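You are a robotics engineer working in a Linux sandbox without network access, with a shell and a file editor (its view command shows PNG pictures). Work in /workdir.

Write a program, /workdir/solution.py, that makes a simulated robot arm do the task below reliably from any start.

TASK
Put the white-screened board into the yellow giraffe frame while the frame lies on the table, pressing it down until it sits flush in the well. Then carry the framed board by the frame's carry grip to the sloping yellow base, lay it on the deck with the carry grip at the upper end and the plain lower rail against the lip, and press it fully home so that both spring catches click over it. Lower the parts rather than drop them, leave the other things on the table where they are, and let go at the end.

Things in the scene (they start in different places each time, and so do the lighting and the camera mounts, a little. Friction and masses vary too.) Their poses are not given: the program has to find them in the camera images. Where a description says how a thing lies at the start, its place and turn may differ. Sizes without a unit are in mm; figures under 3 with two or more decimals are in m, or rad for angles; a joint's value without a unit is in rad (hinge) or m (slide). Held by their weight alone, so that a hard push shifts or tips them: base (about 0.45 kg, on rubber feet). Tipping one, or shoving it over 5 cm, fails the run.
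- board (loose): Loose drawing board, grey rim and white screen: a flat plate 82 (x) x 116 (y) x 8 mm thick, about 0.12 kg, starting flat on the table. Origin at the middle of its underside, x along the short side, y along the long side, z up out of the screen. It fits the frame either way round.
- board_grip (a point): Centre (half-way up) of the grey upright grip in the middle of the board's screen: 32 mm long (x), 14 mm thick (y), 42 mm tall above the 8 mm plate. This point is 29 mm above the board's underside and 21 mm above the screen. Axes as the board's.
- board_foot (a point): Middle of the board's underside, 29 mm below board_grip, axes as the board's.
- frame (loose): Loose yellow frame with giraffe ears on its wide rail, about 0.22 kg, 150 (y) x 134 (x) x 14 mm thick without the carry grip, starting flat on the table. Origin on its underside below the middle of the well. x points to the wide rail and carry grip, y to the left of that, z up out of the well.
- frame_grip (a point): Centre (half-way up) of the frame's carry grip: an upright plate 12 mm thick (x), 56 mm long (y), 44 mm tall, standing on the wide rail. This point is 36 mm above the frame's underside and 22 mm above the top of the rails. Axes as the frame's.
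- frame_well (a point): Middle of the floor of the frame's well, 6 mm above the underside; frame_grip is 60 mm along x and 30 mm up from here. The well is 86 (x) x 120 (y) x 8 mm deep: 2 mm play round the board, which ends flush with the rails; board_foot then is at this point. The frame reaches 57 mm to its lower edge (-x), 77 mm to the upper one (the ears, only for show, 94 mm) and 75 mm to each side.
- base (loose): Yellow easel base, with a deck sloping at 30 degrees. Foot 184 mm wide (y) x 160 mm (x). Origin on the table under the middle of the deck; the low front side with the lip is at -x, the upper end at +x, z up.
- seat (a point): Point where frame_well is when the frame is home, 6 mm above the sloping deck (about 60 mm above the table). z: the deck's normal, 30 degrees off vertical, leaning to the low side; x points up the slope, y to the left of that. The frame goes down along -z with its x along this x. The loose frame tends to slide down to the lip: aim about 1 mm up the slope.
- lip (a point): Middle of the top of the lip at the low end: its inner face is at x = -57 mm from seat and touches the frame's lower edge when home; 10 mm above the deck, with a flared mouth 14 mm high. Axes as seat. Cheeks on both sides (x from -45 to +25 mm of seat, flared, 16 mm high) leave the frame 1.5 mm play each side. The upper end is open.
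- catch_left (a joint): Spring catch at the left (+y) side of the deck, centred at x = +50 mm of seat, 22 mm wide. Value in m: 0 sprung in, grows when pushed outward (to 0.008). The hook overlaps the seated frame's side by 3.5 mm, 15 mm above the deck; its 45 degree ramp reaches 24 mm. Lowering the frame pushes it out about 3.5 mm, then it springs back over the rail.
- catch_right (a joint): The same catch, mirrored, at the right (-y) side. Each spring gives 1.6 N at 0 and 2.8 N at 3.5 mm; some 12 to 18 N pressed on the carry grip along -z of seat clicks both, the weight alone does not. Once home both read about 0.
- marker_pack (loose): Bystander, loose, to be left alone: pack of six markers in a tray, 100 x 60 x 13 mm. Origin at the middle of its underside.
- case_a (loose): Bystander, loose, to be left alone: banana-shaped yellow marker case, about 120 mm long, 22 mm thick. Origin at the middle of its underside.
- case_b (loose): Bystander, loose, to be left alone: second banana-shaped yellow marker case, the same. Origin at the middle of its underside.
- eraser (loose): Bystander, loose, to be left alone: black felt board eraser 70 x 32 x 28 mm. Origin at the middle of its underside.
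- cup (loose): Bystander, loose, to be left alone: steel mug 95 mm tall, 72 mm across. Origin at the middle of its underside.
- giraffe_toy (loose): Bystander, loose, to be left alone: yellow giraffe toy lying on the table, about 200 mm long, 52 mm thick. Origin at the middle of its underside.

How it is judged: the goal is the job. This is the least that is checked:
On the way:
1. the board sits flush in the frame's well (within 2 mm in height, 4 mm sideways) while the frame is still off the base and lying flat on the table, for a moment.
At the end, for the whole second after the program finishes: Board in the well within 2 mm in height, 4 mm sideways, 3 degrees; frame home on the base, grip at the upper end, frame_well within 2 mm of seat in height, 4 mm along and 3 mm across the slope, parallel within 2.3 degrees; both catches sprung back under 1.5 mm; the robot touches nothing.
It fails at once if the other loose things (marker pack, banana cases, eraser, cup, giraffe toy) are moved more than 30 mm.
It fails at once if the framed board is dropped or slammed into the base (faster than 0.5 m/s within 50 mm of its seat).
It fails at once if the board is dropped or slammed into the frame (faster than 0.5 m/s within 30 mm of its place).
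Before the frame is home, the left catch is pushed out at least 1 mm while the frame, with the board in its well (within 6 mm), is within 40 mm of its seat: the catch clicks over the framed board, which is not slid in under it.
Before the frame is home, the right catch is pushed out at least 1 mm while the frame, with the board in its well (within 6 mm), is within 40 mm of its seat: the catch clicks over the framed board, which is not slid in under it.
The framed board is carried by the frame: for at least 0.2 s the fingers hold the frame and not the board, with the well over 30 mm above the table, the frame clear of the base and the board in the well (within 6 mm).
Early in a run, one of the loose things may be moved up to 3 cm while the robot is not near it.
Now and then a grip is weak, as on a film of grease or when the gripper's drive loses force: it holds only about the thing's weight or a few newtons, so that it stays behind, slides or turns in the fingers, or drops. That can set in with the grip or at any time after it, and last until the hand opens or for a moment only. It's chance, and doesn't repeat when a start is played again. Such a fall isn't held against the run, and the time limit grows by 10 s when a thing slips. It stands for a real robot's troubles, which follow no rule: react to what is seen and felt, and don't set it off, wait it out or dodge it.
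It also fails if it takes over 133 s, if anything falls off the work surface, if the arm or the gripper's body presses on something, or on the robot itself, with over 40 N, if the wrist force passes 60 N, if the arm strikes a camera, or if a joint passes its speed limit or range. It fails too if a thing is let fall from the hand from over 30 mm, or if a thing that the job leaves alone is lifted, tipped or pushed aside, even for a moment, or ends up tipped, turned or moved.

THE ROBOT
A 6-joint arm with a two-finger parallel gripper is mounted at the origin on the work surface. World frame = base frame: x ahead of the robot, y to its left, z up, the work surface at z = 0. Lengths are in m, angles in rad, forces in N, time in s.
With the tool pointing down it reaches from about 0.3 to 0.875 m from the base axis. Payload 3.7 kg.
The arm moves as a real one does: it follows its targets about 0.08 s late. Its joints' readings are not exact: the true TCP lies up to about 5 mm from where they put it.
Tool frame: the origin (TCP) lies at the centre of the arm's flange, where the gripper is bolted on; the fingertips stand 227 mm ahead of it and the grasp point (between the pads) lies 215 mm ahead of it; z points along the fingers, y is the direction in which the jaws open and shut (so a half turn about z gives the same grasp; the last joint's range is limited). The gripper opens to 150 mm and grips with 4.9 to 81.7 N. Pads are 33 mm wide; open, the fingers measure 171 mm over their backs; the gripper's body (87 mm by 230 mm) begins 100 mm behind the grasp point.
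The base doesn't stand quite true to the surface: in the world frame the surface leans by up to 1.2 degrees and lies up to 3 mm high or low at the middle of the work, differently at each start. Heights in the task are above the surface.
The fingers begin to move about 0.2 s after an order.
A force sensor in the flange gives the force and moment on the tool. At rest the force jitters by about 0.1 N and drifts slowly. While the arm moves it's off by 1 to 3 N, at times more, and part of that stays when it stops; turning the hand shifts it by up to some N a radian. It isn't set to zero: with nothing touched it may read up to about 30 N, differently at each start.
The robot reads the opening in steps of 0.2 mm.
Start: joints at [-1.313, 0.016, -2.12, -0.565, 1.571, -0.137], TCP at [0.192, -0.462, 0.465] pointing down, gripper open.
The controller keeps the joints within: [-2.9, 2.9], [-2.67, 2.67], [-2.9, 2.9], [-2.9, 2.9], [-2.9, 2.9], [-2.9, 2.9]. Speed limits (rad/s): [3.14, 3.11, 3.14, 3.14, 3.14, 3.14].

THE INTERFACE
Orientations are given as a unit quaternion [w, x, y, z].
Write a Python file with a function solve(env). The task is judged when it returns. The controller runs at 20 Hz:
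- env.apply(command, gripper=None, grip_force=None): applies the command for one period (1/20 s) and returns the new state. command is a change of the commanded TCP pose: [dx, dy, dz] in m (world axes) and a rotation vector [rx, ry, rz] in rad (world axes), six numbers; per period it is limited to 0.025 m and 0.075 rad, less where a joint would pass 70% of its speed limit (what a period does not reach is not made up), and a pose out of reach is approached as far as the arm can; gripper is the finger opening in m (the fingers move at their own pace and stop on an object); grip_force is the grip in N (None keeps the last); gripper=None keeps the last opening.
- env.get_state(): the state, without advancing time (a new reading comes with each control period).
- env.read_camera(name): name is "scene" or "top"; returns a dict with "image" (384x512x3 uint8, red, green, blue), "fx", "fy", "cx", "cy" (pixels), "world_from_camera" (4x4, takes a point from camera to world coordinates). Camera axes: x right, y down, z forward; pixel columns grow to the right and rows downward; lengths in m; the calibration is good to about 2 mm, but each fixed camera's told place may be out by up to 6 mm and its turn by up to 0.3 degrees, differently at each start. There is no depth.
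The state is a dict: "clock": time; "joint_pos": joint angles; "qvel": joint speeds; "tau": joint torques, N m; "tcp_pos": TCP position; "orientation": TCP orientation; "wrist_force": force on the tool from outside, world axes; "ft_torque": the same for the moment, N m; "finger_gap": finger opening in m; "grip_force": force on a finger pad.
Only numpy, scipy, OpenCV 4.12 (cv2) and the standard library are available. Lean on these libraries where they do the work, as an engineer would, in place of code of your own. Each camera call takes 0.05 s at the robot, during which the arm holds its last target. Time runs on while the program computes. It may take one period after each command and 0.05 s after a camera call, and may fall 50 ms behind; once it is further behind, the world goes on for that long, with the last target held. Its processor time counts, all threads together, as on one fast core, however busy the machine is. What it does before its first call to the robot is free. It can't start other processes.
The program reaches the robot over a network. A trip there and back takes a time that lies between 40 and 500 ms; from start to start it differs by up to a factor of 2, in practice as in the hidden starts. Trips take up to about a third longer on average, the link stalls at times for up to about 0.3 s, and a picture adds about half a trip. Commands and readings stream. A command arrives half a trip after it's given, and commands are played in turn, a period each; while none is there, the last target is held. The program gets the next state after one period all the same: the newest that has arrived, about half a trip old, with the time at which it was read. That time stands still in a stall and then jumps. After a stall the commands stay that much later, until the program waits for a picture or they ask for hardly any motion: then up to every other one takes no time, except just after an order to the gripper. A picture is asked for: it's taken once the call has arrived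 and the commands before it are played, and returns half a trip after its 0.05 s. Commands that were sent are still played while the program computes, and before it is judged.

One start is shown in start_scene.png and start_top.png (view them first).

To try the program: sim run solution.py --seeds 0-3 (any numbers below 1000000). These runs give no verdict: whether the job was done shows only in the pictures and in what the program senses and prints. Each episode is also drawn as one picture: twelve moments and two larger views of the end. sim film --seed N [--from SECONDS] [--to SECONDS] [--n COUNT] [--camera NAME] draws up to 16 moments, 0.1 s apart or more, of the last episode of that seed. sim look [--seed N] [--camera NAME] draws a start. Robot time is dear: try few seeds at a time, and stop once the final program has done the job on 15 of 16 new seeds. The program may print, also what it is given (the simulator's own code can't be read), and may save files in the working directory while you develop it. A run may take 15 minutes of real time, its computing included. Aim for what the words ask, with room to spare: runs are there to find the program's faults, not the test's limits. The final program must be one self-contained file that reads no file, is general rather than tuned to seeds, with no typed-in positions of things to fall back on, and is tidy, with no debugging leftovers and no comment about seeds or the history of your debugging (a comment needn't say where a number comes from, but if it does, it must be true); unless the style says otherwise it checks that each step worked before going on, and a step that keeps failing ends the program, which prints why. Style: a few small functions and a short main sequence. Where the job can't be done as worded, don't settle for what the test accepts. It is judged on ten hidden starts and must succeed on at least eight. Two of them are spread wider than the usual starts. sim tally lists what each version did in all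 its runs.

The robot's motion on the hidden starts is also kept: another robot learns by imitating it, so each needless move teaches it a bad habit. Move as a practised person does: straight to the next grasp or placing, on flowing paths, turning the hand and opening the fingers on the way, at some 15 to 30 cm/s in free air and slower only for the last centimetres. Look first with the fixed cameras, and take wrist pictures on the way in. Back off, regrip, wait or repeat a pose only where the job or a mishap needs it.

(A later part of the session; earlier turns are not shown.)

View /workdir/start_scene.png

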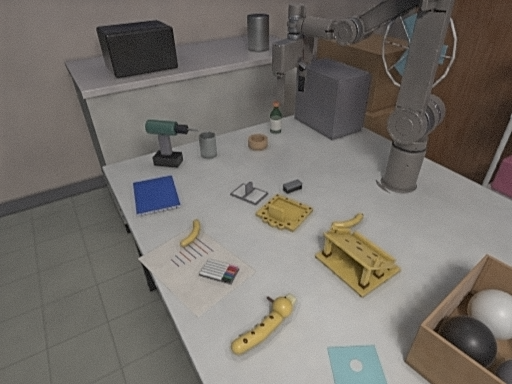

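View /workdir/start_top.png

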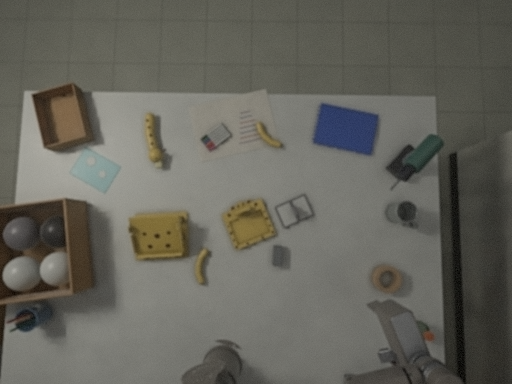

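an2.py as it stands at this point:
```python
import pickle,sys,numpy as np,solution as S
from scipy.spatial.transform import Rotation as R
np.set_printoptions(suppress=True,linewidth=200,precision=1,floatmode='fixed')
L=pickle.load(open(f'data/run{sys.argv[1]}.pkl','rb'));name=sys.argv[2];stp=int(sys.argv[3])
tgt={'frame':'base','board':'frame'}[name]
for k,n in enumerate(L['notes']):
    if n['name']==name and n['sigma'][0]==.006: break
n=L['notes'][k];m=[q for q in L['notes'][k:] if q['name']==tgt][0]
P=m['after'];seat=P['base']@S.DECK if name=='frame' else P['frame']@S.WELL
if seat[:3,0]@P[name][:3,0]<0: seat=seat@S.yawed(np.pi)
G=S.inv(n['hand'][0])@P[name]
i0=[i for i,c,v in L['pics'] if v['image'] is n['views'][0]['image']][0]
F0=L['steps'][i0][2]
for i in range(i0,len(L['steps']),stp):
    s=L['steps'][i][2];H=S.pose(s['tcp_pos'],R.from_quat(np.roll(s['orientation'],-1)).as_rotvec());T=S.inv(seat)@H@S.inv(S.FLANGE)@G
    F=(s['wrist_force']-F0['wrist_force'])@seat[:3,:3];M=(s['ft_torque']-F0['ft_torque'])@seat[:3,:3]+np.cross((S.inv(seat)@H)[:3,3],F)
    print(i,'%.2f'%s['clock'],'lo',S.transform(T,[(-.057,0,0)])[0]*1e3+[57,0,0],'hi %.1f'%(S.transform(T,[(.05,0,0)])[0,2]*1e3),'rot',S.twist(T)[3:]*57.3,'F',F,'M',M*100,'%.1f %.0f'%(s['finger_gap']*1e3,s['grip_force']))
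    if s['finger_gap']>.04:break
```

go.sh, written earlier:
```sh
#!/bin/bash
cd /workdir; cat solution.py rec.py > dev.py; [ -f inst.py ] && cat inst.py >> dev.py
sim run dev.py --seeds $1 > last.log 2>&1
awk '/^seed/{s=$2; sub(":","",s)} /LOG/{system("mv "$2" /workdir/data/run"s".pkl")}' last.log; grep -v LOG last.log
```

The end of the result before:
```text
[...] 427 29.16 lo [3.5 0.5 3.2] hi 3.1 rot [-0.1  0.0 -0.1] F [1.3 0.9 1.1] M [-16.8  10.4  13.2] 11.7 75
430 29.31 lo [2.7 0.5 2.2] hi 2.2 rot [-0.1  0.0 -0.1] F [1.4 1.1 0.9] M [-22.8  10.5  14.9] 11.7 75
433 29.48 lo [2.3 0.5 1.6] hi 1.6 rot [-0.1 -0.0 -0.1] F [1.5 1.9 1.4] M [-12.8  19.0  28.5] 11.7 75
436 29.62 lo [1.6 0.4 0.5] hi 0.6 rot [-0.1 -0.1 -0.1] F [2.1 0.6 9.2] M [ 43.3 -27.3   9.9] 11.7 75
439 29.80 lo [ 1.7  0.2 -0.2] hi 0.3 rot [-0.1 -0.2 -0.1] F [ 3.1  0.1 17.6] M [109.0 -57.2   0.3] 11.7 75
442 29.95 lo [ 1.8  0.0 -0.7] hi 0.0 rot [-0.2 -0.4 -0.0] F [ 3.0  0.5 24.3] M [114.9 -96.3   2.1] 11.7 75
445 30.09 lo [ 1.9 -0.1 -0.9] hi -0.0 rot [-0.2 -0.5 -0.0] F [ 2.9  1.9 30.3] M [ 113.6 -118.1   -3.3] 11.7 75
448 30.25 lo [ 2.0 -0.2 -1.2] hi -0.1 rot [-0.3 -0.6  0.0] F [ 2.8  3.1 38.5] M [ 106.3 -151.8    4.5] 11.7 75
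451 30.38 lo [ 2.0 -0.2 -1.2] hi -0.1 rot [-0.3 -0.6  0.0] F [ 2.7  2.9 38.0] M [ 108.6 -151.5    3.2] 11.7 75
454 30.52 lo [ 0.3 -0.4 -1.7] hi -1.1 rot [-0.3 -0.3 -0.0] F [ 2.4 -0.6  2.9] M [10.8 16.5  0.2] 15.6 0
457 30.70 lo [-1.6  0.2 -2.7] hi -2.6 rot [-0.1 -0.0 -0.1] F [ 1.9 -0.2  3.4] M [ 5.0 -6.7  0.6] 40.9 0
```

```bash
cd /workdir && ./go.sh 11-16 | grep -v "free\|peaks"
```

```text
seed 11: ran (48.34 s, 3.55 s of it while the program computed)
  printed:
    1.6 #0 survey [0.58 0.51 0.62 0.58 0.43 0.58] [-0.0005 -0.0056 -0.0059] 2.8612289347685915
    5.6 #68   track board [0.05, 0.53] [-13.4  17.1   0.    0.    0.   -2.2]
    5.8 #68   track frame [0.51] [ 0.1 -0.2  0.  -0.  -0.   0.6]
    5.8 #68   track base [0.57] [ 0.  -0.5  0.  -0.   0.   2. ]
    8.5 #122 Mishap: the board slipped out of the fingers.
    12.1 #167   track base [0.59] [-0.   0.1 -0.  -0.1  0.  -0.3]
    12.4 #167   track frame [0.52] [-0.   0.   0.  -0.2 -2.6 -0.9]
    12.6 #167 confirm frame 0.51 0.52
    12.7 #167   track board [0.6] [ 0.   0.  -0.   0.4  0.  -0. ]
    12.8 #167 confirm board 0.62 0.6
    15.1 #198   track board [0.56] [0.1 1.1 0.  0.1 0.1 4.7]
    15.1 #198   track frame [0.43] [ 0.6  0.2  0.  -0.   0.  -0.4]
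    15.1 #198   track base [0.5] [-0.5 -0.5  0.  -0.   0.   0.7]
    21.2 #293   track board [0.5] [ 3.5 -0.5  1.5  0.5 -3.5 -4. ]
    21.8 #293   track frame [0.31, -0.01, 0.01] [ 0.2  0.   0.  -0.   0.  -0.5]
    23.6 #329 press 9.6 5.0 13.5 0 -0.0
    25.7 #345   track board [0.61] [  2.9   1.5   0.    0.8 -14.5  -9.3]
    26.4 #345   track frame [0.33, 0.0, 0.0] [-0.7 -0.6  0.  -0.   0.   0.9]
    29.4 #406 press 0.6 -1.7 12.2 8 0.0
    37.2 #535   track frame [0.44] [ 0.3 -4.7  0.4 -2.4 -0.8 -3.6]
    37.4 #535   track base [0.51] [-0.3 -0.2 -0.   0.  -0.  -0.3]
    43.7 #662 press -7.1 -10.2 17.9 0 0.7
    46.5 #689   track base [0.56] [-1.3 -0.1 -0.  -0.  -0.   0.1]
    46.7 #689 confirm frame 0.25 0.27
    46.7 #689 error frame [ 0.3  0.8  0.1  0.5  1.6 -2.8]
    46.9 #689 confirm board 0.37 0.37
    46.9 #689 error board [-1.2 -2.   0.7  0.6  0.7  3.2]
    46.9 #689 Done: the framed board is home on the base.
    qmin [-2.6146 -2.2364] peak 24.861780619137235
seed 12: ran (30.46 s, 3.0 s of it while the program computed)
  printed:
    2.4 #0 survey [0.63 0.59 0.65 0.48 0.45 0.67] [ 0.0004 -0.0156 -0.0203] 3.305780776769065
    5.4 #48   track board [0.64] [ 0.3  0.1 -0.  -0.   0.   3. ]
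    5.5 #48   track frame [0.56, 0.6] [ -8.  -20.6  -0.   -0.    0.    3.8]
    5.6 #48   track base [0.62] [-0.1 -0.1 -0.  -0.   0.   0.9]
    10.4 #121   track board [0.54] [-1.  -0.1 -0.4  5.1  0.9 -5.1]
    10.6 #121   track frame [0.53] [-0.1  0.7  0.   0.   0.  -0.6]
    13.2 #173 press 1.9 -1.7 11.0 1 0.0
    20.8 #299   track frame [0.48] [ 4.  -0.2 -1.2 -2.2 -3.1 -4. ]
    21.1 #299   track base [0.6] [ 0.2  0.4 -0.   0.  -0.   1.1]
    25.7 #391 press 0.2 -3.1 14.9 3 0.3
    28.4 #418   track base [0.58] [ 0.2 -0.1 -0.   0.  -0.   4. ]
    28.8 #418 confirm frame 0.45 0.44
    28.8 #418 error frame [ 0.7 -0.3  0.1  2.8  1.7 -0.4]
    29.0 #418 confirm board 0.46 0.46
    29.0 #418 error board [-0.2  0.2  0.5  1.1  4.6 -4.5]
    29.0 #418 Done: the framed board is home on the base.
    qmin [-2.3818 -1.8372] peak 32.15371940448519
seed 13: ran (35.22 s, 4.08 s of it while the program computed)
  printed:
    3.2 #0 survey [0.62 0.61 0.73 0.43 0.47 0.71] [ 0.002  -0.0045  0.007 ] 6.983408037745603
    6.0 #40   track board [0.72] [-0.   0.1 -0.   0.1 -0.   0.4]
    6.0 #40   track frame [0.59] [ 0.1 -0.3 -0.  -0.1 -0.   1.5]
    6.1 #40   track base [0.62] [-0.1 -0.2  0.   0.  -0.   1. ]
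    11.3 #112   track board [0.63] [-1.5  1.  -0.5  2.2 -1.1 -2.6]
    11.4 #112   track frame [0.56] [ 0.1  0.4 -0.  -0.  -0.  -3.6]
    15.2 #187 press -0.2 -1.9 7.7 1 0.0
    23.3 #311   track frame [0.41] [ 4.   0.7 -2.8 -2.8 -4.3 -2.8]
    24.2 #311   track base [0.51, 0.54] [ 11.5 -22.4  -0.   -0.    0.   -0.1]
    29.7 #422 press 1.7 -2.0 16.6 0 -0.6
    32.9 #449   track base [0.6] [ 0.5 -0.3  0.  -0.  -0.   4.2]
    33.3 #449 confirm frame 0.44 0.45
    33.3 #449 error frame [ 1.9  0.5  1.3  2.5  0.3 -0.3]
    33.7 #449 confirm board 0.54 0.5
    33.7 #449 error board [-0.7 -0.4  0.8  4.2  1.2 -0.2]
    33.7 #449 Done: the framed board is home on the base.
    qmin [-2.4095 -2.0721] peak 16.974139467269847
seed 14: ran (69.98 s, 5.8 s of it while the program computed)
  printed:
    2.7 #0 survey [0.65 0.59 0.74 0.48 0.46 0.73] [-0.0004 -0.0045 -0.0088] 3.7082618134383445
    5.9 #53   track board [0.73] [-0.6  0.2  0.   0.   0.   2.2]
    5.9 #53   track frame [0.55] [-0.2 -0.2 -0.  -0.   0.   0.4]
    6.0 #53   track base [0.66] [ 0.2  0.3 -0.   0.  -0.   2.1]
    10.8 #124   track board [0.55] [-1.   2.4 -0.5  0.6  1.  -6. ]
    10.9 #124   track frame [0.47] [ 0.4 -0.1 -0.  -0.   0.  -1.2]
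    16.9 #243 press -5.1 -6.7 6.0 0 0.0
    17.6 #245 confirm board 0.66 0.63
    17.6 #245 error board [ 0.4 -1.4  0.3  0.8 -1.3 -0.2]
    25.6 #377   track frame [0.53] [-4.  -2.6 -2.6 -1.4 -1.6 -3.9]
    26.5 #377   track base [0.6, 0.61] [-15.3   1.7  -0.    0.   -0.2   3.8]
    42.0 #686 press 6.9 2.7 19.7 36 -4.0
    44.6 #713   track base [0.58] [ 0.1  0.  -0.  -0.  -0.1 -1.7]
    45.3 #713 confirm frame 0.1 0.33
    45.3 #713 error frame [ -2.5  11.8   9.9 150.   34.5  21.6]
    45.3 #713 Mishap: the frame is not home.
    49.3 #766   track base [0.58] [ 0.3 -0.3 -0.   0.  -0.1 -0.7]
    49.6 #766   track frame [0.45] [ 0.   0.   0.   0.4  0.  -0.3]
    49.8 #766   track board [0.56] [ 0.  -0.  -0.  -1.4  0.9 -0.2]
    50.0 #766 confirm board 0.53 0.56
    50.0 #766 error board [  0.3   0.3   1.3 -10.8  -1.8  -1.6]
    50.0 #766 error frame [ -0.   10.6  13.1 165.1   6.2  17.7]
    56.4 #893 press 1.9 0.0 0.8 4 0.0
    59.4 #927   track frame [0.51] [ 2.8 -0.9  0.3  0.5 -3.2  1. ]
    59.7 #927   track base [0.59] [-0.2  0.1 -0.   0.  -0.1  3.5]
    65.3 #1039 press -1.2 -4.3 13.4 1 -0.5
    68.0 #1066   track base [0.59] [ 0.   0.1 -0.   0.  -0.1 -1.9]
    68.2 #1066 confirm frame 0.54 0.54
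    68.2 #1066 error frame [0.3 0.3 0.1 2.3 0.5 4.7]
    68.5 #1066 confirm board 0.55 0.55
    68.5 #1066 error board [ 1.7  2.1  0.  -3.3  0.2  1.8]
    68.5 #1066 Done: the framed board is home on the base.
    qmin [-2.6157 -1.8717] peak 17.644070539490908
seed 15: ran (35.86 s, 3.08 s of it while the program computed)
  printed:
    2.8 #0 survey [0.62 0.55 0.75 0.6  0.49 0.72] [0.     0.0111 0.0036] 8.421315159843742
    6.9 #63   track board [0.48, 0.68] [-26.8   1.2   0.   -0.1  -0.    7.2]
    6.9 #63   track frame [0.47] [ 0.3  0.3 -0.  -0.  -0.  -2.2]
    7.1 #63   track base [0.55] [ 0.7 -0.  -0.  -0.  -0.1 -1.3]
    13.4 #157   track board [0.52] [ 1.7  3.5  1.4 -0.8  0.5  2.4]
    13.6 #157   track frame [0.46] [ 0.4 -0.2  0.  -0.  -0.   0.3]
    17.3 #231 press 0.3 -1.7 7.2 9 0.0
    24.6 #341   track frame [0.5] [ 0.1 -4.  -0.1 -1.6 -2.3 -1.8]
    25.0 #341   track base [0.49] [ 0.1 -0.5 -0.   0.  -0.1 -2.2]
    30.6 #453 press 0.2 -3.1 21.2 2 -0.6
    33.7 #480   track base [0.53] [ 0.8 -2.5 -0.  -0.  -0.1  1.1]
    34.0 #480 confirm frame 0.46 0.46
    34.0 #480 error frame [ 0.5  2.7  0.9 -0.1 -2.9 -0.7]
    34.3 #480 confirm board 0.51 0.32
    34.3 #480 error board [ 0.3  0.4  1.6 -6.2  1.1 -2.2]
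    34.3 #480 Done: the framed board is home on the base.
    qmin [-2.5569 -1.9891] peak 28.00682178794647
seed 16: ran (32.77 s, 3.02 s of it while the program computed)
  printed:
    2.8 #0 survey [0.66 0.61 0.68 0.51 0.47 0.63] [-0.0011 -0.0125  0.0036] 8.072347292462316
    5.4 #36   track board [0.63] [ 0.2  0.6 -0.   0.1 -0.   0.1]
    5.4 #36   track frame [0.61] [-0.1  0.1  0.   0.   0.   0.2]
    5.5 #36   track base [0.66] [ 0.1  0.1  0.   0.  -0.   2.7]
    11.3 #123   track board [0.53] [-2.1  1.8  0.6  4.1  0.6  0.3]
    11.6 #123   track frame [0.55] [-0.  -0.3  0.   0.   0.1  0.5]
    14.6 #184 press 2.1 -1.7 14.2 0 0.0
    21.8 #295   track frame [0.51] [ 2.2  1.2  0.7 -0.6 -0.5 -6.9]
    22.1 #295   track base [0.64] [ 0.5  0.6 -0.   0.  -0.   6.3]
    27.7 #407 press 1.2 -2.6 19.6 0 -1.2
    30.7 #434   track base [0.64] [ 0.6 -0.3  0.   0.  -0.   3.8]
    31.0 #434 confirm frame 0.47 0.48
    31.0 #434 error frame [ 0.9  1.   1.   2.3  0.9 -2.6]
    31.2 #434 confirm board 0.47 0.45
    31.2 #434 error board [ 0.4  1.   0.7 -2.5 -1.7 -4.2]
    31.2 #434 Done: the framed board is home on the base.
    qmin [-2.1963 -1.8889] peak 27.951098403635086
seed 11 drawn, picture: /workdir/pics/film_38_11.png
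seed 12 drawn, picture: /workdir/pics/film_38_12.png
seed 13 drawn, picture: /workdir/pics/film_38_13.png
seed 14 drawn, picture: /workdir/pics/film_38_14.png
seed 15 drawn, picture: /workdir/pics/film_38_15.png
seed 16 drawn, picture: /workdir/pics/film_38_16.png
6 run
```

```bash
cd /workdir && export OMP_NUM_THREADS=1 OPENBLAS_NUM_THREADS=1; python3 an2.py 11 frame 5 | tail -n +6; echo; python3 an2.py 14 frame 7 | tail -n +4; echo; python3 an2.py 14 board 6; python3 an2.py 11 board 5 | head -9
```

View /workdir/pics/film_38_14.png

```text
559 38.64 lo [19.1  0.4 26.1] hi 26.2 rot [ 0.1 -0.1  0.0] F [0.7 0.1 0.5] M [-0.7 11.1 -0.1] 11.9 58
564 38.88 lo [17.5  0.4 23.7] hi 23.7 rot [ 0.1 -0.0  0.0] F [0.6 0.1 0.8] M [-2.1 11.7 -0.8] 11.9 58
569 39.13 lo [16.0  0.5 21.3] hi 21.3 rot [ 0.1 -0.0  0.0] F [0.6 0.2 0.5] M [-4.8 12.1 -0.3] 11.9 58
574 39.38 lo [15.0  0.5 19.7] hi 19.7 rot [ 0.1 -0.0  0.0] F [0.5 0.5 1.2] M [-11.8   3.0   5.1] 11.9 58
579 39.64 lo [14.0  0.5 17.6] hi 17.7 rot [ 0.1 -0.1  0.0] F [1.6 0.2 7.6] M [ -1.1 -23.8   1.0] 11.9 58
584 39.88 lo [13.2  0.4 15.6] hi 15.8 rot [ 0.1 -0.1  0.0] F [2.2 0.6 8.6] M [-10.7 -43.4   0.1] 11.9 58
589 40.14 lo [12.0  0.4 13.9] hi 14.0 rot [ 0.1 -0.1  0.0] F [3.0 0.6 8.5] M [ -9.0 -38.6   4.6] 11.9 58
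594 40.38 lo [10.4  0.5 11.5] hi 11.6 rot [ 0.1 -0.0  0.0] F [2.8 0.4 8.6] M [ -6.1 -45.0   2.2] 11.9 58
599 40.61 lo [9.2 0.6 9.6] hi 9.6 rot [ 0.1 -0.0  0.0] F [3.5 0.3 8.5] M [ -5.2 -26.4   0.2] 11.9 58
604 40.88 lo [8.1 0.5 7.6] hi 7.8 rot [ 0.1 -0.1  0.0] F [ 3.4  0.2 14.5] M [  6.7 -59.2   0.2] 11.7 75
609 41.13 lo [4.5 0.9 5.2] hi 4.8 rot [ 0.1  0.2 -0.0] F [ 2.1 -0.3  0.9] M [ 1.9 17.7 -1.8] 11.7 75
614 41.38 lo [4.0 1.1 4.0] hi 3.9 rot [ 0.1  0.1 -0.0] F [ 1.6 -0.7  1.5] M [ 7.0 12.0 -1.6] 11.7 75
619 41.63 lo [3.4 1.1 2.9] hi 2.9 rot [ 0.1 -0.0  0.0] F [ 1.8 -0.8  1.6] M [ 9.1 10.7 -2.8] 11.7 75
624 41.88 lo [1.4 1.3 0.6] hi 0.6 rot [0.1 0.0 0.0] F [ 1.7 -0.2  1.5] M [-9.5  9.2 -0.4] 11.7 75
629 42.14 lo [ 1.0  1.2 -0.0] hi 0.1 rot [ 0.1 -0.0  0.0] F [1.4 0.4 1.8] M [-11.9   1.5   2.9] 11.7 75
634 42.36 lo [ 0.7  1.1 -1.5] hi -1.0 rot [ 0.1 -0.2  0.1] F [ 9.9 -0.7  4.3] M [ 5.6 14.4 -4.9] 11.7 75
639 42.63 lo [-0.8  1.3 -2.8] hi -2.6 rot [ 0.1 -0.1  0.0] F [8.1 0.3 3.4] M [-3.6 10.8  2.8] 11.7 75
644 42.89 lo [-0.8  1.2 -3.3] hi -3.1 rot [ 0.1 -0.1  0.0] F [9.7 0.5 3.8] M [-1.0 20.6  3.3] 11.7 75
649 43.13 lo [-1.5  0.8 -5.0] hi -5.0 rot [ 0.1 -0.0  0.0] F [7.5 0.3 2.9] M [-1.2  3.2  2.6] 11.7 75
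654 43.38 lo [-1.6  0.8 -5.3] hi -5.4 rot [ 0.1  0.0 -0.0] F [ 6.7 -0.2  3.1] M [12.4  3.6  4.3] 11.7 75
659 43.62 lo [-2.0  0.8 -7.0] hi -7.1 rot [ 0.0  0.1 -0.0] F [-0.4  0.2 14.8] M [ 15.9 -57.7   7.1] 11.7 75
664 43.85 lo [-1.9  0.7 -7.2] hi -7.2 rot [ 0.0  0.0 -0.0] F [-0.2  0.4 17.7] M [ 14.6 -61.6   6.3] 11.7 75
669 44.14 lo [-0.5  0.6 -8.4] hi -8.0 rot [-0.0 -0.2  0.0] F [ 1.7  1.7 26.5] M [  7.0 -83.2   0.2] 11.7 75
674 44.37 lo [-0.4  0.5 -8.7] hi -8.3 rot [-0.0 -0.2  0.0] F [ 3.4 -0.1  3.8] M [ 4.7 13.0 -0.6] 12.4 0
679 44.62 lo [-2.0  1.0 -9.9] hi -10.0 rot [ 0.1  0.1 -0.0] F [1.9 0.1 3.2] M [ 0.6 -9.0  0.7] 43.0 0

397 27.58 lo [18.0  0.3 26.4] hi 26.3 rot [0.1 0.1 0.1] F [ 0.2  0.4 -0.1] M [-12.0   7.3   2.7] 11.7 75
404 27.93 lo [17.5  0.7 24.7] hi 24.7 rot [ 0.1 -0.0  0.0] F [-0.4  0.2  0.6] M [ -8.7 -13.9   2.5] 11.7 75
411 28.29 lo [15.6  0.4 21.2] hi 21.3 rot [ 0.1 -0.0  0.0] F [0.3 0.0 0.1] M [-0.6  8.6 -0.4] 11.7 75
418 28.64 lo [15.1  0.9 19.0] hi 19.3 rot [ 0.2 -0.2 -0.1] F [ 1.8 -1.7 10.0] M [ 70.6 -33.0 -18.4] 11.7 75
425 28.98 lo [15.1  2.1 17.3] hi 17.9 rot [ 0.4 -0.4 -0.2] F [ 2.7 -1.7 19.1] M [142.3 -80.4 -24.7] 11.7 75
432 29.32 lo [14.8  2.5 16.1] hi 16.9 rot [ 0.5 -0.4 -0.2] F [ 4.4 -2.3 18.7] M [144.1 -74.7 -38.4] 11.7 75
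439 29.67 lo [14.9  2.4 15.2] hi 16.1 rot [ 0.5 -0.5 -0.2] F [ 3.8 -2.0 19.9] M [145.0 -82.2 -34.4] 11.7 75
446 30.04 lo [14.3  1.6 14.0] hi 14.9 rot [ 0.5 -0.5 -0.3] F [ 4.4 -2.0 18.6] M [140.7 -76.1 -38.6] 11.7 75
453 30.39 lo [13.9  1.2 13.2] hi 14.2 rot [ 0.5 -0.5 -0.3] F [ 4.1 -1.9 18.8] M [136.7 -89.5 -38.7] 11.7 75
460 30.73 lo [13.5  0.6 12.6] hi 13.6 rot [ 0.5 -0.5 -0.3] F [ 4.4 -1.7 18.8] M [137.9 -76.7 -38.0] 11.7 75
467 31.09 lo [12.4 -0.0 11.5] hi 12.4 rot [ 0.5 -0.5 -0.3] F [ 4.6 -1.7 18.8] M [134.8 -72.2 -36.5] 11.7 75
474 31.43 lo [12.4 -0.3 11.4] hi 12.3 rot [ 0.5 -0.5 -0.3] F [ 4.7 -1.4 19.1] M [130.2 -69.1 -35.2] 11.7 75
481 31.79 lo [11.5 -0.8 10.4] hi 11.3 rot [ 0.5 -0.5 -0.2] F [ 4.0 -1.0 18.7] M [111.2 -78.8 -28.7] 11.7 75
488 32.14 lo [11.2 -0.7  9.8] hi 10.8 rot [ 0.5 -0.5 -0.3] F [ 4.0 -1.5 18.7] M [125.5 -88.8 -33.9] 11.7 75
495 32.48 lo [10.9 -0.8  9.5] hi 10.4 rot [ 0.5 -0.5 -0.3] F [ 4.3 -1.8 18.7] M [130.2 -83.9 -37.2] 11.7 75
502 32.84 lo [10.5 -0.8  8.8] hi 9.7 rot [ 0.5 -0.5 -0.3] F [ 4.6 -1.9 19.0] M [138.4 -86.4 -44.0] 11.7 75
509 33.17 lo [10.5 -0.8  8.7] hi 9.7 rot [ 0.5 -0.5 -0.3] F [ 4.2 -2.0 19.1] M [141.8 -91.1 -40.2] 11.7 75
516 33.54 lo [10.3 -0.8  8.3] hi 9.3 rot [ 0.5 -0.6 -0.3] F [ 4.2 -1.7 19.1] M [140.0 -91.3 -39.0] 11.7 75
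523 33.87 lo [10.1 -0.8  8.0] hi 9.0 rot [ 0.5 -0.6 -0.3] F [ 4.0 -2.3 19.6] M [ 157.6 -103.7  -42.5] 11.7 75
530 34.23 lo [10.1 -0.8  8.0] hi 9.0 rot [ 0.5 -0.6 -0.3] F [ 4.0 -2.3 20.0] M [ 155.7 -101.9  -42.7] 11.7 75
537 34.58 lo [ 9.9 -0.8  7.7] hi 8.7 rot [ 0.5 -0.6 -0.3] F [ 4.4 -2.4 19.6] M [157.1 -87.9 -42.1] 11.7 75
544 34.94 lo [ 9.7 -0.9  7.4] hi 8.5 rot [ 0.5 -0.6 -0.3] F [ 4.9 -1.9 19.5] M [143.7 -82.2 -42.2] 11.7 75
551 35.27 lo [ 9.7 -0.8  7.4] hi 8.5 rot [ 0.5 -0.6 -0.3] F [ 4.2 -2.2 19.6] M [147.5 -95.3 -41.2] 11.7 75
558 35.63 lo [ 9.5 -0.9  7.2] hi 8.2 rot [ 0.5 -0.6 -0.3] F [ 4.4 -2.5 19.7] M [154.4 -89.3 -45.9] 11.7 75
565 35.98 lo [ 9.4 -0.9  7.0] hi 8.1 rot [ 0.5 -0.6 -0.3] F [ 4.6 -2.0 17.7] M [139.2 -79.8 -42.8] 11.7 75
572 36.34 lo [ 9.3 -0.9  6.9] hi 7.9 rot [ 0.5 -0.5 -0.3] F [ 4.8 -1.9 19.6] M [143.3 -80.9 -40.4] 11.7 75
579 36.69 lo [ 9.1 -1.0  6.6] hi 7.7 rot [ 0.5 -0.5 -0.3] F [ 4.6 -2.2 19.3] M [149.0 -88.1 -42.9] 11.7 75
586 37.03 lo [ 9.1 -1.0  6.6] hi 7.7 rot [ 0.5 -0.6 -0.3] F [ 4.5 -2.2 19.3] M [141.9 -84.0 -39.4] 11.7 75
593 37.38 lo [ 8.9 -1.0  6.4] hi 7.4 rot [ 0.5 -0.5 -0.3] F [ 4.6 -2.6 19.2] M [154.2 -80.7 -44.7] 11.7 75
600 37.74 lo [ 8.9 -1.0  6.3] hi 7.3 rot [ 0.5 -0.6 -0.3] F [ 4.6 -2.3 20.3] M [147.9 -88.1 -43.3] 11.7 75
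607 38.09 lo [ 8.9 -1.0  6.3] hi 7.3 rot [ 0.5 -0.6 -0.3] F [ 4.7 -2.3 20.2] M [149.9 -85.6 -42.4] 11.7 75
614 38.43 lo [ 8.7 -1.0  6.1] hi 7.1 rot [ 0.5 -0.6 -0.3] F [ 4.5 -2.7 19.6] M [159.3 -87.2 -43.7] 11.7 75
621 38.78 lo [ 8.7 -1.0  6.1] hi 7.1 rot [ 0.5 -0.6 -0.3] F [ 4.7 -2.6 19.5] M [155.7 -82.6 -42.8] 11.7 75
628 39.13 lo [ 8.7 -1.0  6.0] hi 7.0 rot [ 0.5 -0.6 -0.3] F [ 4.8 -2.9 19.9] M [163.1 -82.1 -45.8] 11.7 75
635 39.48 lo [ 8.7 -1.0  6.0] hi 7.0 rot [ 0.5 -0.6 -0.3] F [ 4.6 -2.8 19.9] M [160.9 -85.6 -44.8] 11.7 75
642 39.83 lo [ 8.5 -1.1  5.8] hi 6.9 rot [ 0.5 -0.5 -0.3] F [ 5.1 -2.6 19.1] M [154.7 -66.4 -42.8] 11.7 75
649 40.19 lo [ 8.5 -1.0  5.7] hi 6.8 rot [ 0.5 -0.6 -0.3] F [ 5.4 -3.0 19.6] M [164.7 -66.6 -46.7] 11.7 75
656 40.54 lo [ 8.5 -1.0  5.7] hi 6.8 rot [ 0.5 -0.6 -0.3] F [ 5.0 -2.9 19.7] M [159.7 -77.7 -45.3] 11.7 75
663 40.88 lo [ 8.5 -1.0  5.7] hi 6.8 rot [ 0.5 -0.6 -0.3] F [ 5.0 -2.9 20.0] M [161.3 -78.3 -43.3] 11.7 75
670 41.22 lo [ 8.5 -1.0  5.7] hi 6.8 rot [ 0.5 -0.6 -0.3] F [ 5.1 -2.7 19.9] M [155.5 -74.6 -44.2] 11.7 75
677 41.58 lo [ 8.5 -1.0  5.7] hi 6.8 rot [ 0.5 -0.6 -0.3] F [ 5.3 -2.9 20.0] M [159.9 -67.8 -46.0] 11.7 75
684 41.94 lo [ 8.5 -1.0  5.7] hi 6.8 rot [ 0.5 -0.6 -0.3] F [ 5.1 -2.7 20.0] M [154.6 -74.0 -45.5] 11.7 75
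691 42.27 lo [ 8.5 -1.0  5.7] hi 6.8 rot [ 0.5 -0.6 -0.3] F [ 4.9 -2.9 20.0] M [159.4 -79.9 -44.4] 11.7 75
698 42.62 lo [ 6.8 -2.3  4.7] hi 5.4 rot [ 0.3 -0.4 -0.2] F [ 1.6 -1.4  4.7] M [19.5 -3.8 -8.6] 16.6 1
705 42.98 lo [ 2.9 -4.4  3.2] hi 3.2 rot [ 0.0  0.1 -0.0] F [ 2.5 -0.5  3.3] M [11.4  5.3 -3.9] 43.9 0

123 10.78 lo [18.0  2.9 34.3] hi 34.4 rot [ 0.1 -0.0 -0.3] F [0.0 0.0 0.0] M [0.0 0.0 0.0] 13.8 46
129 11.21 lo [18.0  2.9 34.3] hi 34.4 rot [ 0.1 -0.0 -0.3] F [ 0.3 -0.2 -0.0] M [ 2.8  7.0 -1.2] 13.8 46
135 11.52 lo [17.2  1.8 34.1] hi 34.5 rot [-0.1 -0.2 -0.1] F [0.7 0.0 1.0] M [-1.1  8.5  0.9] 13.8 46
141 11.81 lo [ 0.1  0.5 17.1] hi 16.8 rot [ 0.1  0.1 -0.1] F [ 0.3 -0.7 -0.2] M [19.3 12.0  1.3] 13.8 46
147 12.12 lo [-0.6 -0.3 12.8] hi 12.6 rot [ 0.0  0.1 -0.0] F [ 0.5  0.0 -0.1] M [-1.3 11.8  0.6] 13.8 46
153 12.43 lo [-0.6 -0.4 10.2] hi 10.1 rot [-0.0  0.1 -0.0] F [ 0.8 -0.4  0.0] M [ 7.7 18.7  0.9] 13.8 46
159 12.72 lo [-0.7 -0.2  7.7] hi 7.5 rot [ 0.0  0.1 -0.0] F [ 0.9 -0.2  0.4] M [ 2.6 21.9  1.0] 13.8 46
165 12.98 lo [-0.5 -0.1  6.0] hi 5.8 rot [ 0.0  0.1 -0.0] F [0.6 0.5 0.8] M [-15.2  13.0   0.4] 13.8 46
171 13.30 lo [-0.5 -0.0  3.9] hi 3.7 rot [ 0.0  0.1 -0.0] F [0.7 0.3 0.4] M [-8.8 15.0  2.0] 13.8 46
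177 13.62 lo [-0.5 -0.1  1.8] hi 1.6 rot [0.0 0.1 0.0] F [ 0.1 -0.2  0.2] M [6.0 0.9 0.0] 13.8 46
183 13.93 lo [-0.4 -0.1  0.5] hi 0.3 rot [0.0 0.1 0.0] F [ 0.6 -0.3  0.5] M [ 5.9 13.0  2.0] 13.8 46
189 14.22 lo [-0.1 -0.5 -0.2] hi -0.3 rot [-0.1  0.0  0.0] F [0.7 0.2 5.6] M [36.1 19.3  3.0] 13.8 46
195 14.50 lo [-0.2 -0.4 -0.5] hi -0.6 rot [-0.0  0.1  0.0] F [ 1.3 -1.0  5.3] M [26.3 23.7  3.4] 13.8 46
201 14.80 lo [-0.3 -0.4 -1.0] hi -1.1 rot [-0.0  0.1  0.0] F [ 0.9 -1.9  5.3] M [33.7 18.9 -0.4] 13.8 46
207 15.11 lo [-0.4 -0.2 -1.5] hi -1.7 rot [-0.0  0.1  0.0] F [ 0.8 -2.3  5.7] M [46.3 15.8 -1.4] 13.8 46
213 15.38 lo [-0.5 -0.1 -2.0] hi -2.2 rot [0.0 0.1 0.0] F [ 0.6 -2.2  5.7] M [44.9 11.4  2.7] 13.8 46
219 15.72 lo [-0.5 -0.1 -2.8] hi -3.0 rot [0.0 0.1 0.0] F [ 0.3 -2.3  5.7] M [44.9  3.9 -1.4] 13.8 46
225 16.02 lo [-0.5 -0.1 -3.1] hi -3.3 rot [0.0 0.1 0.0] F [ 0.3 -2.1  5.8] M [42.9  4.8  2.5] 13.8 46
231 16.32 lo [-0.5 -0.0 -3.9] hi -4.1 rot [0.0 0.1 0.0] F [ 0.3 -2.1  5.6] M [39.6  5.1 -0.1] 13.8 46
237 16.62 lo [-0.4 -0.0 -4.3] hi -4.5 rot [0.0 0.1 0.0] F [ 0.5 -1.9  5.9] M [40.8 14.7  0.6] 13.8 46
243 16.92 lo [-0.4 -0.0 -5.0] hi -5.2 rot [0.0 0.1 0.0] F [ 0.3 -2.3  6.1] M [48.7  5.2  0.7] 13.8 46
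249 17.81 lo [-0.4 -0.0 -5.9] hi -6.1 rot [0.0 0.1 0.0] F [ 0.4 -1.6  5.9] M [32.1  8.7 -1.2] 13.8 46
255 18.12 lo [-0.4 -0.0 -5.9] hi -6.1 rot [0.0 0.1 0.0] F [ 0.4 -1.9  5.8] M [37.8  5.3  1.1] 13.8 46
261 18.41 lo [-0.9  0.6 -6.6] hi -6.8 rot [0.1 0.2 0.0] F [ 0.4 -0.7  2.1] M [14.4  5.7 -0.7] 43.4 0
292 21.16 lo [-15.0  -0.1  36.2] hi 36.4 rot [ 0.1 -0.1 -0.2] F [0.0 0.0 0.0] M [0.0 0.0 0.0] 13.8 75
297 22.05 lo [-15.0   0.0  36.3] hi 36.5 rot [ 0.1 -0.1 -0.2] F [ 0.2 -0.2 -0.2] M [8.1 5.9 2.7] 13.8 75
302 22.27 lo [-15.0   0.0  36.3] hi 36.5 rot [ 0.1 -0.1 -0.2] F [ 0.3 -0.1  0.1] M [1.8 9.8 2.4] 13.8 75
307 22.55 lo [-9.7  0.9 30.0] hi 30.0 rot [0.2 0.0 0.0] F [-0.4  1.0  0.3] M [-28.9 -10.1   0.9] 13.8 75
312 22.79 lo [ 0.1 -0.5 13.5] hi 13.4 rot [-0.1  0.0 -0.1] F [0.0 0.8 0.1] M [-20.7  -1.3   1.3] 13.8 75
317 23.05 lo [-0.0  0.4 12.5] hi 12.3 rot [ 0.0  0.1 -0.0] F [0.4 0.8 0.3] M [-21.4   9.1  -1.0] 13.8 75
322 23.30 lo [-0.1  0.6 10.7] hi 10.6 rot [ 0.0  0.1 -0.0] F [ 0.2  0.9 -0.1] M [-21.3   5.6  -1.3] 13.8 75
327 23.55 lo [-0.3  1.6  9.8] hi 9.5 rot [ 0.2  0.1 -0.0] F [ 0.6 -2.6 12.3] M [-31.7 -32.7   0.5] 13.8 75
332 23.79 lo [-0.5  2.2  9.7] hi 9.4 rot [ 0.3  0.1 -0.0] F [ 0.9 -3.8 16.3] M [-29.0 -33.3   0.9] 13.8 75
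```

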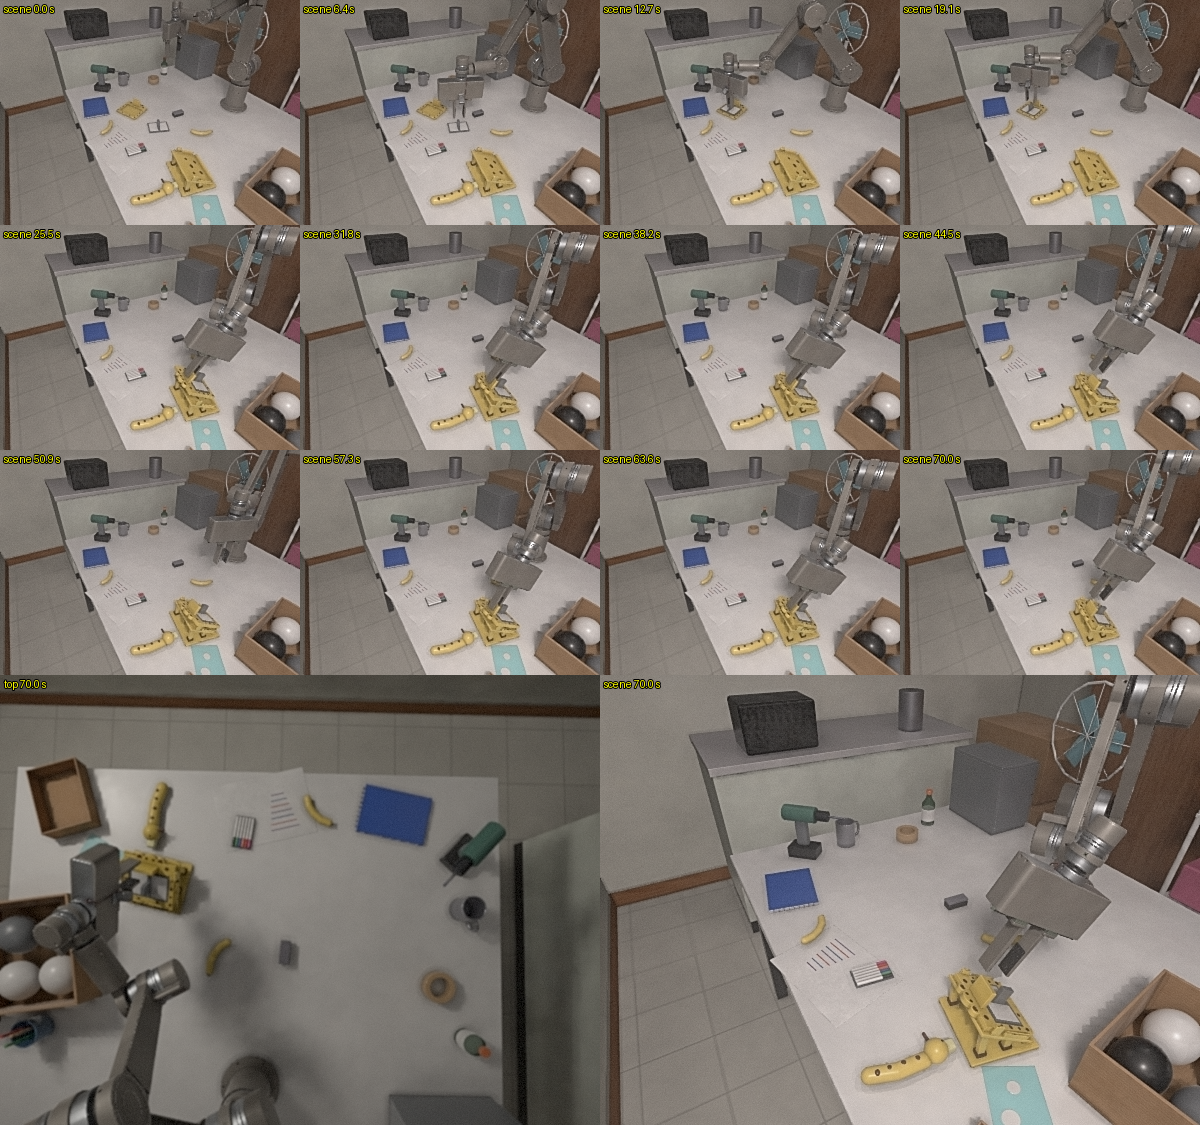

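```bash
cd /workdir && export OMP_NUM_THREADS=1 OPENBLAS_NUM_THREADS=1; cat > t14.py <<'E'
import pickle,sys,numpy as np,solution as S,cv2
np.set_printoptions(suppress=True,linewidth=200,precision=1,floatmode='fixed')
def world(n):
    w=S.World(None);w.views=[dict(v,marks=S.marks(v['image'])) for v in n['views']];w.parts=dict(n['parts']);w.cameras=n['cameras'];w.table=n['table'];w.framed=n['framed']
    w.robot=[(S.hand_shape(n['gap']),n['hand'][0]),(S.WRIST_LINK,n['hand'][1])];return w
if __name__=='__main__':
  for s in sys.argv[1:]:
    L=pickle.load(open(f'data/run{s}.pkl','rb'))
    for k,n in enumerate(L['notes']):
        if n['name']=='frame' and n['sigma'][0]==.006:
            w=world(n);e=w.parts['frame'];d=lambda T:S.twist(S.inv(e)@T)*1e3
            print(s,'logged',d(n['after']['frame']))
            w.parts['base']=L['notes'][k+1]['after']['base']
            m,T=w.fit('frame',e,S.HELD);print('   new base',round(m,2),d(T))
            for v in w.views:
                m,T=w.fit('frame',e,S.HELD,[v]);print('     ',v['name'],round(m,2),d(T))
            res=[]
            for dy in (-6,-3,3,6):
                g=e@S.pose((0,dy*1e-3,0));m,T=w.fit('frame',g,S.HELD);m2=w.fit('frame',T,S.LYING/100,w.views[1:])[0];print('     start',dy,round(m,2),round(m2,2),d(T))
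E
python3 t14.py 14 13 9
```

```text
14 logged [-4.0 -2.6 -2.6 -1.4 -1.6 -3.9]
   new base 0.51 [ 2.3  2.6  1.3 -1.6 -2.5  1.1]
      scene 0.54 [ 0.2  0.7 -0.1 -0.5 -1.6 -2.6]
      top 0.27 [ 1.1  3.9 -0.2 -0.2 -0.7  4.0]
     start -6 0.54 0.13 [-3.7 -2.3 -2.4 -1.2 -1.8 -3.4]
     start -3 0.51 0.25 [ 2.3  2.6  1.3 -0.9 -2.9  1.3]
     start 3 0.51 0.26 [ 2.3  2.6  1.3 -1.6 -2.6  1.2]
     start 6 0.51 0.26 [ 2.3  2.6  1.3 -1.5 -2.5  1.2]
14 logged [ 2.8 -0.9  0.3  0.5 -3.2  1.0]
   new base 0.52 [ 2.8 -1.0  0.3  0.5 -3.1  1.0]
      scene 0.51 [ 1.4 -2.2 -0.6  2.6 -1.4 -0.8]
      top 0.3 [ 2.1 -0.3 -1.0 -2.6 -2.0  1.7]
     start -6 0.51 0.28 [ 2.8 -1.0  0.3  0.5 -3.1  1.0]
     start -3 0.51 0.28 [ 2.8 -1.0  0.3  0.5 -3.2  1.1]
     start 3 0.52 0.28 [ 2.8 -0.9  0.3  0.5 -3.1  0.9]
     start 6 0.51 0.28 [ 2.8 -0.9  0.3  0.5 -3.0  0.9]
13 logged [ 4.0  0.7 -2.8 -2.8 -4.3 -2.8]
   new base 0.42 [ 4.0  0.9 -2.8 -2.8 -4.1 -3.7]
      scene 0.34 [ 3.3  0.6 -2.9 -2.8 -4.9 -3.3]
      top 0.41 [ 3.9  0.8 -2.5 -0.2  1.0 -1.0]
     start -6 0.42 0.42 [ 4.0  0.9 -2.8 -2.7 -4.1 -3.6]
     start -3 0.42 0.42 [ 3.9  0.9 -2.8 -2.8 -3.9 -3.6]
     start 3 0.42 0.42 [ 4.0  0.9 -2.7 -2.8 -3.9 -3.5]
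     start 6 0.42 0.42 [ 4.0  0.9 -2.7 -2.7 -3.9 -3.5]
9 logged [ 5.7  6.3 -1.9  2.7 -1.4 -2.6]
   new base 0.5 [ 5.7  6.3 -1.9  2.6 -1.5 -2.5]
      scene 0.53 [ 3.7  4.5 -3.0  2.2 -1.9 -1.4]
      top 0.32 [ 5.6  6.3 -3.3 -1.0  0.2 -2.9]
     start -6 0.5 0.11 [-0.2  0.0 -5.8  1.0 -0.8 -4.6]
     start -3 0.5 0.32 [ 5.7  6.3 -1.9  2.6 -1.5 -2.4]
     start 3 0.48 0.32 [ 5.8  6.3 -1.9  2.6 -1.3 -2.6]
     start 6 0.5 0.31 [ 5.8  6.3 -1.9  2.7 -1.5 -2.6]
```

```bash
cd /workdir && export OMP_NUM_THREADS=1 OPENBLAS_NUM_THREADS=1; cat > t15.py <<'E'
from t14 import *
import time
def ms(w,name,T): return [round(float(S.compare(*s,False)[2]),2) for s in w.sights(w.views,[name],w.moved(name,T),w.cameras,w.table)]
for s in sys.argv[1:]:
    L=pickle.load(open(f'data/run{s}.pkl','rb'))
    for k,n in enumerate(L['notes']):
        if n['sigma'][0]==.006 and n['sigma'][2]>.001 and len(n['views'])==2 and k+1<len(L['notes']):
            name=n['name'];w=world(n);e=w.parts[name];d=lambda T:S.twist(S.inv(e)@T)[:3]*1e3
            w.parts=dict(L['notes'][k+1]['after']);T0=w.parts[name]
            ray=T0[:3,3]-w.cameras['scene'][:3,3];ray/=np.linalg.norm(ray)
            out=[s,name,d(T0),ms(w,name,T0),'|']
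            for dd in (-8,0,8):
                m,T=w.fit(name,S.pose(ray*dd*1e-3)@T0,S.HELD);out+=[d(T),ms(w,name,T)]
            print(*out)
E
python3 t15.py 0 1 2 5 6 7 8 9 10 11 12 13 14 15 16 130
```

```text
Traceback (most recent call last):
  File "/workdir/t15.py", line 8, in <module>
    name=n['name'];w=world(n);e=w.parts[name];d=lambda T:S.twist(S.inv(e)@T)[:3]*1e3
                     ~~~~~^^^
  File "/workdir/t14.py", line 5, in world
    w.robot=[(S.hand_shape(n['gap']),n['hand'][0]),(S.WRIST_LINK,n['hand'][1])];return w
                                                                 ~~~~~~~~~^^^
IndexError: list index out of range
```

```bash
cd /workdir && export OMP_NUM_THREADS=1 OPENBLAS_NUM_THREADS=1; python3 t15.py 5 6 7 8 9 10 11 12 13 14 15 16 130
```

```text
5 board [-0.4  1.8 -2.5] [0.67, 0.32] | [-1.4  1.5 -1.2] [0.67, 0.3] [ 0.2  2.0 -3.4] [0.68, 0.32] [ 1.8  2.6 -5.5] [0.69, 0.34]
5 frame [3.9 0.5 1.1] [0.5, 0.49] | [4.4 0.8 1.6] [0.5, 0.48] [4.1 0.6 1.3] [0.5, 0.49] [3.8 0.4 1.0] [0.5, 0.49]
6 board [ 5.7 -4.8  1.1] [0.37, 0.41] | [ 6.3 -5.2  2.3] [0.38, 0.38] [ 5.9 -4.9  1.4] [0.38, 0.4] [ 5.5 -4.7  0.5] [0.37, 0.41]
6 frame [ 2.8 -9.0 -1.1] [0.36, 0.43] | [ 3.2 -8.8 -0.8] [0.35, 0.44] [ 2.8 -8.9 -1.1] [0.37, 0.43] [ 2.4 -9.3 -1.5] [0.38, 0.42]
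7 board [ 1.7  0.9 -2.5] [0.48, 0.23] | [-5.0 -0.8  3.0] [0.47, 0.01] [ 2.1  1.0 -3.0] [0.48, 0.23] [ 3.3  1.2 -4.2] [0.48, 0.18]
7 frame [-1.6  0.6  0.8] [0.37, 0.24] | [-1.3  0.6  0.9] [0.38, 0.25] [-1.5  0.6  0.7] [0.39, 0.27] [-2.2  0.4  0.3] [0.36, 0.24]
8 board [9.8 2.7 0.8] [0.43, 0.0] | [6.4 3.5 3.3] [0.42, 0.0] [9.8 2.8 0.9] [0.43, 0.0] [12.0  2.3 -0.9] [0.44, 0.0]
8 frame [ 5.0  1.1 -3.9] [0.32, 0.31] | [ 5.5  1.3 -3.6] [0.32, 0.31] [ 5.1  1.1 -4.0] [0.33, 0.31] [ 4.7  0.9 -4.3] [0.31, 0.32]
9 board [-3.5 -2.1 -1.6] [0.65, 0.0] | [-1.9 -3.1 -0.0] [0.63, 0.0] [-3.7 -2.0 -2.0] [0.65, 0.33] [-5.3 -1.1 -3.5] [0.65, 0.2]
9 frame [ 5.7  6.3 -1.9] [0.5, 0.32] | [ 6.2  6.6 -1.5] [0.54, 0.32] [ 6.0  6.4 -1.7] [0.53, 0.32] [ 5.6  6.3 -2.0] [0.5, 0.31]
10 board [0.6 0.3 0.5] [0.48, 0.0] | [6.7 5.3 5.5] [0.49, 0.0] [1.3 0.9 1.0] [0.48, 0.0] [-3.7 -3.1 -3.2] [0.48, 0.0]
10 frame [ 4.8 -2.0 -0.4] [0.4, 0.33] | [ 5.2 -2.1 -0.2] [0.44, 0.34] [ 4.9 -2.1 -0.4] [0.42, 0.34] [-5.8 -8.2 -4.6] [0.43, 0.13]
11 board [ 3.5 -0.5  1.5] [0.5, 0.0] | [-1.7 -3.6  5.4] [0.49, 0.0] [ 3.7 -0.3  1.6] [0.49, 0.0] [10.8  3.2 -3.1] [0.5, 0.0]
11 frame [ 0.3 -4.7  0.4] [0.31, 0.43] | [ 0.7 -4.7  0.7] [0.33, 0.43] [ 0.3 -4.7  0.4] [0.33, 0.42] [ 0.0 -4.8  0.1] [0.31, 0.43]
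12 board [-1.0 -0.1 -0.4] [0.54, 0.0] | [ 0.1 -5.0  3.9] [0.55, 0.0] [-1.0  0.2 -0.7] [0.55, 0.0] [-2.1  5.0 -5.0] [0.56, 0.0]
12 frame [ 4.0 -0.2 -1.2] [0.39, 0.47] | [ 4.5 -0.0 -0.9] [0.41, 0.48] [ 4.2 -0.1 -1.1] [0.4, 0.48] [ 4.0 -0.1 -1.4] [0.4, 0.48]
13 board [-1.5  1.0 -0.5] [0.63, 0.0] | [ 0.4 -3.3  3.3] [0.61, 0.0] [-1.9  1.8 -1.1] [0.63, 0.0] [-4.3  6.9 -5.7] [0.65, 0.0]
13 frame [ 4.0  0.7 -2.8] [0.32, 0.42] | [ 4.6  0.9 -2.5] [0.37, 0.42] [ 4.2  0.8 -2.7] [0.37, 0.42] [-8.3 -3.7 -6.3] [0.37, 0.07]
14 board [-1.0  2.4 -0.5] [0.55, 0.0] | [3.3 6.0 3.5] [0.54, 0.0] [-1.2  2.2 -0.7] [0.56, 0.0] [-5.9 -1.9 -4.9] [0.57, 0.0]
14 frame [-4.0 -2.6 -2.6] [0.54, 0.13] | [2.6 2.7 1.5] [0.54, 0.27] [-4.2 -2.6 -2.7] [0.54, 0.13] [-5.1 -3.1 -3.2] [0.53, 0.17]
14 frame [ 2.8 -0.9  0.3] [0.52, 0.28] | [ 3.4 -0.8  0.7] [0.54, 0.31] [ 2.9 -0.9  0.3] [0.53, 0.29] [-2.6 -4.7 -2.7] [0.52, 0.1]
15 board [1.7 3.5 1.4] [0.51, 0.0] | [9.5 2.6 6.5] [0.5, 0.0] [3.5 3.4 2.5] [0.51, 0.0] [-3.3  4.3 -1.9] [0.52, 0.0]
15 frame [ 0.1 -4.0 -0.1] [0.38, 0.51] | [ 0.4 -3.8  0.3] [0.41, 0.51] [ 0.2 -4.0  0.0] [0.4, 0.51] [ -9.1 -10.9  -3.1] [0.41, 0.13]
16 board [-2.1  1.8  0.6] [0.53, 0.0] | [-1.9 -4.9  6.6] [0.52, 0.0] [-2.1  1.8  0.7] [0.54, 0.0] [-2.1  7.1 -4.0] [0.54, 0.0]
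16 frame [2.2 1.2 0.7] [0.51, 0.44] | [2.6 1.4 1.1] [0.48, 0.43] [2.4 1.3 0.8] [0.5, 0.44] [2.1 1.2 0.6] [0.51, 0.45]
130 board [-2.3  1.5 -1.6] [0.43, 0.35] | [-1.3  1.2 -0.8] [0.42, 0.35] [-3.0  1.6 -2.2] [0.43, 0.34] [-6.6  2.3 -4.4] [0.42, 0.0]
130 frame [-1.0 -2.0  0.8] [0.32, 0.26] | [-0.7 -2.0  1.3] [0.32, 0.27] [-1.0 -2.1  0.8] [0.33, 0.27] [-12.2  -8.7  -0.7] [0.31, 0.05]
```

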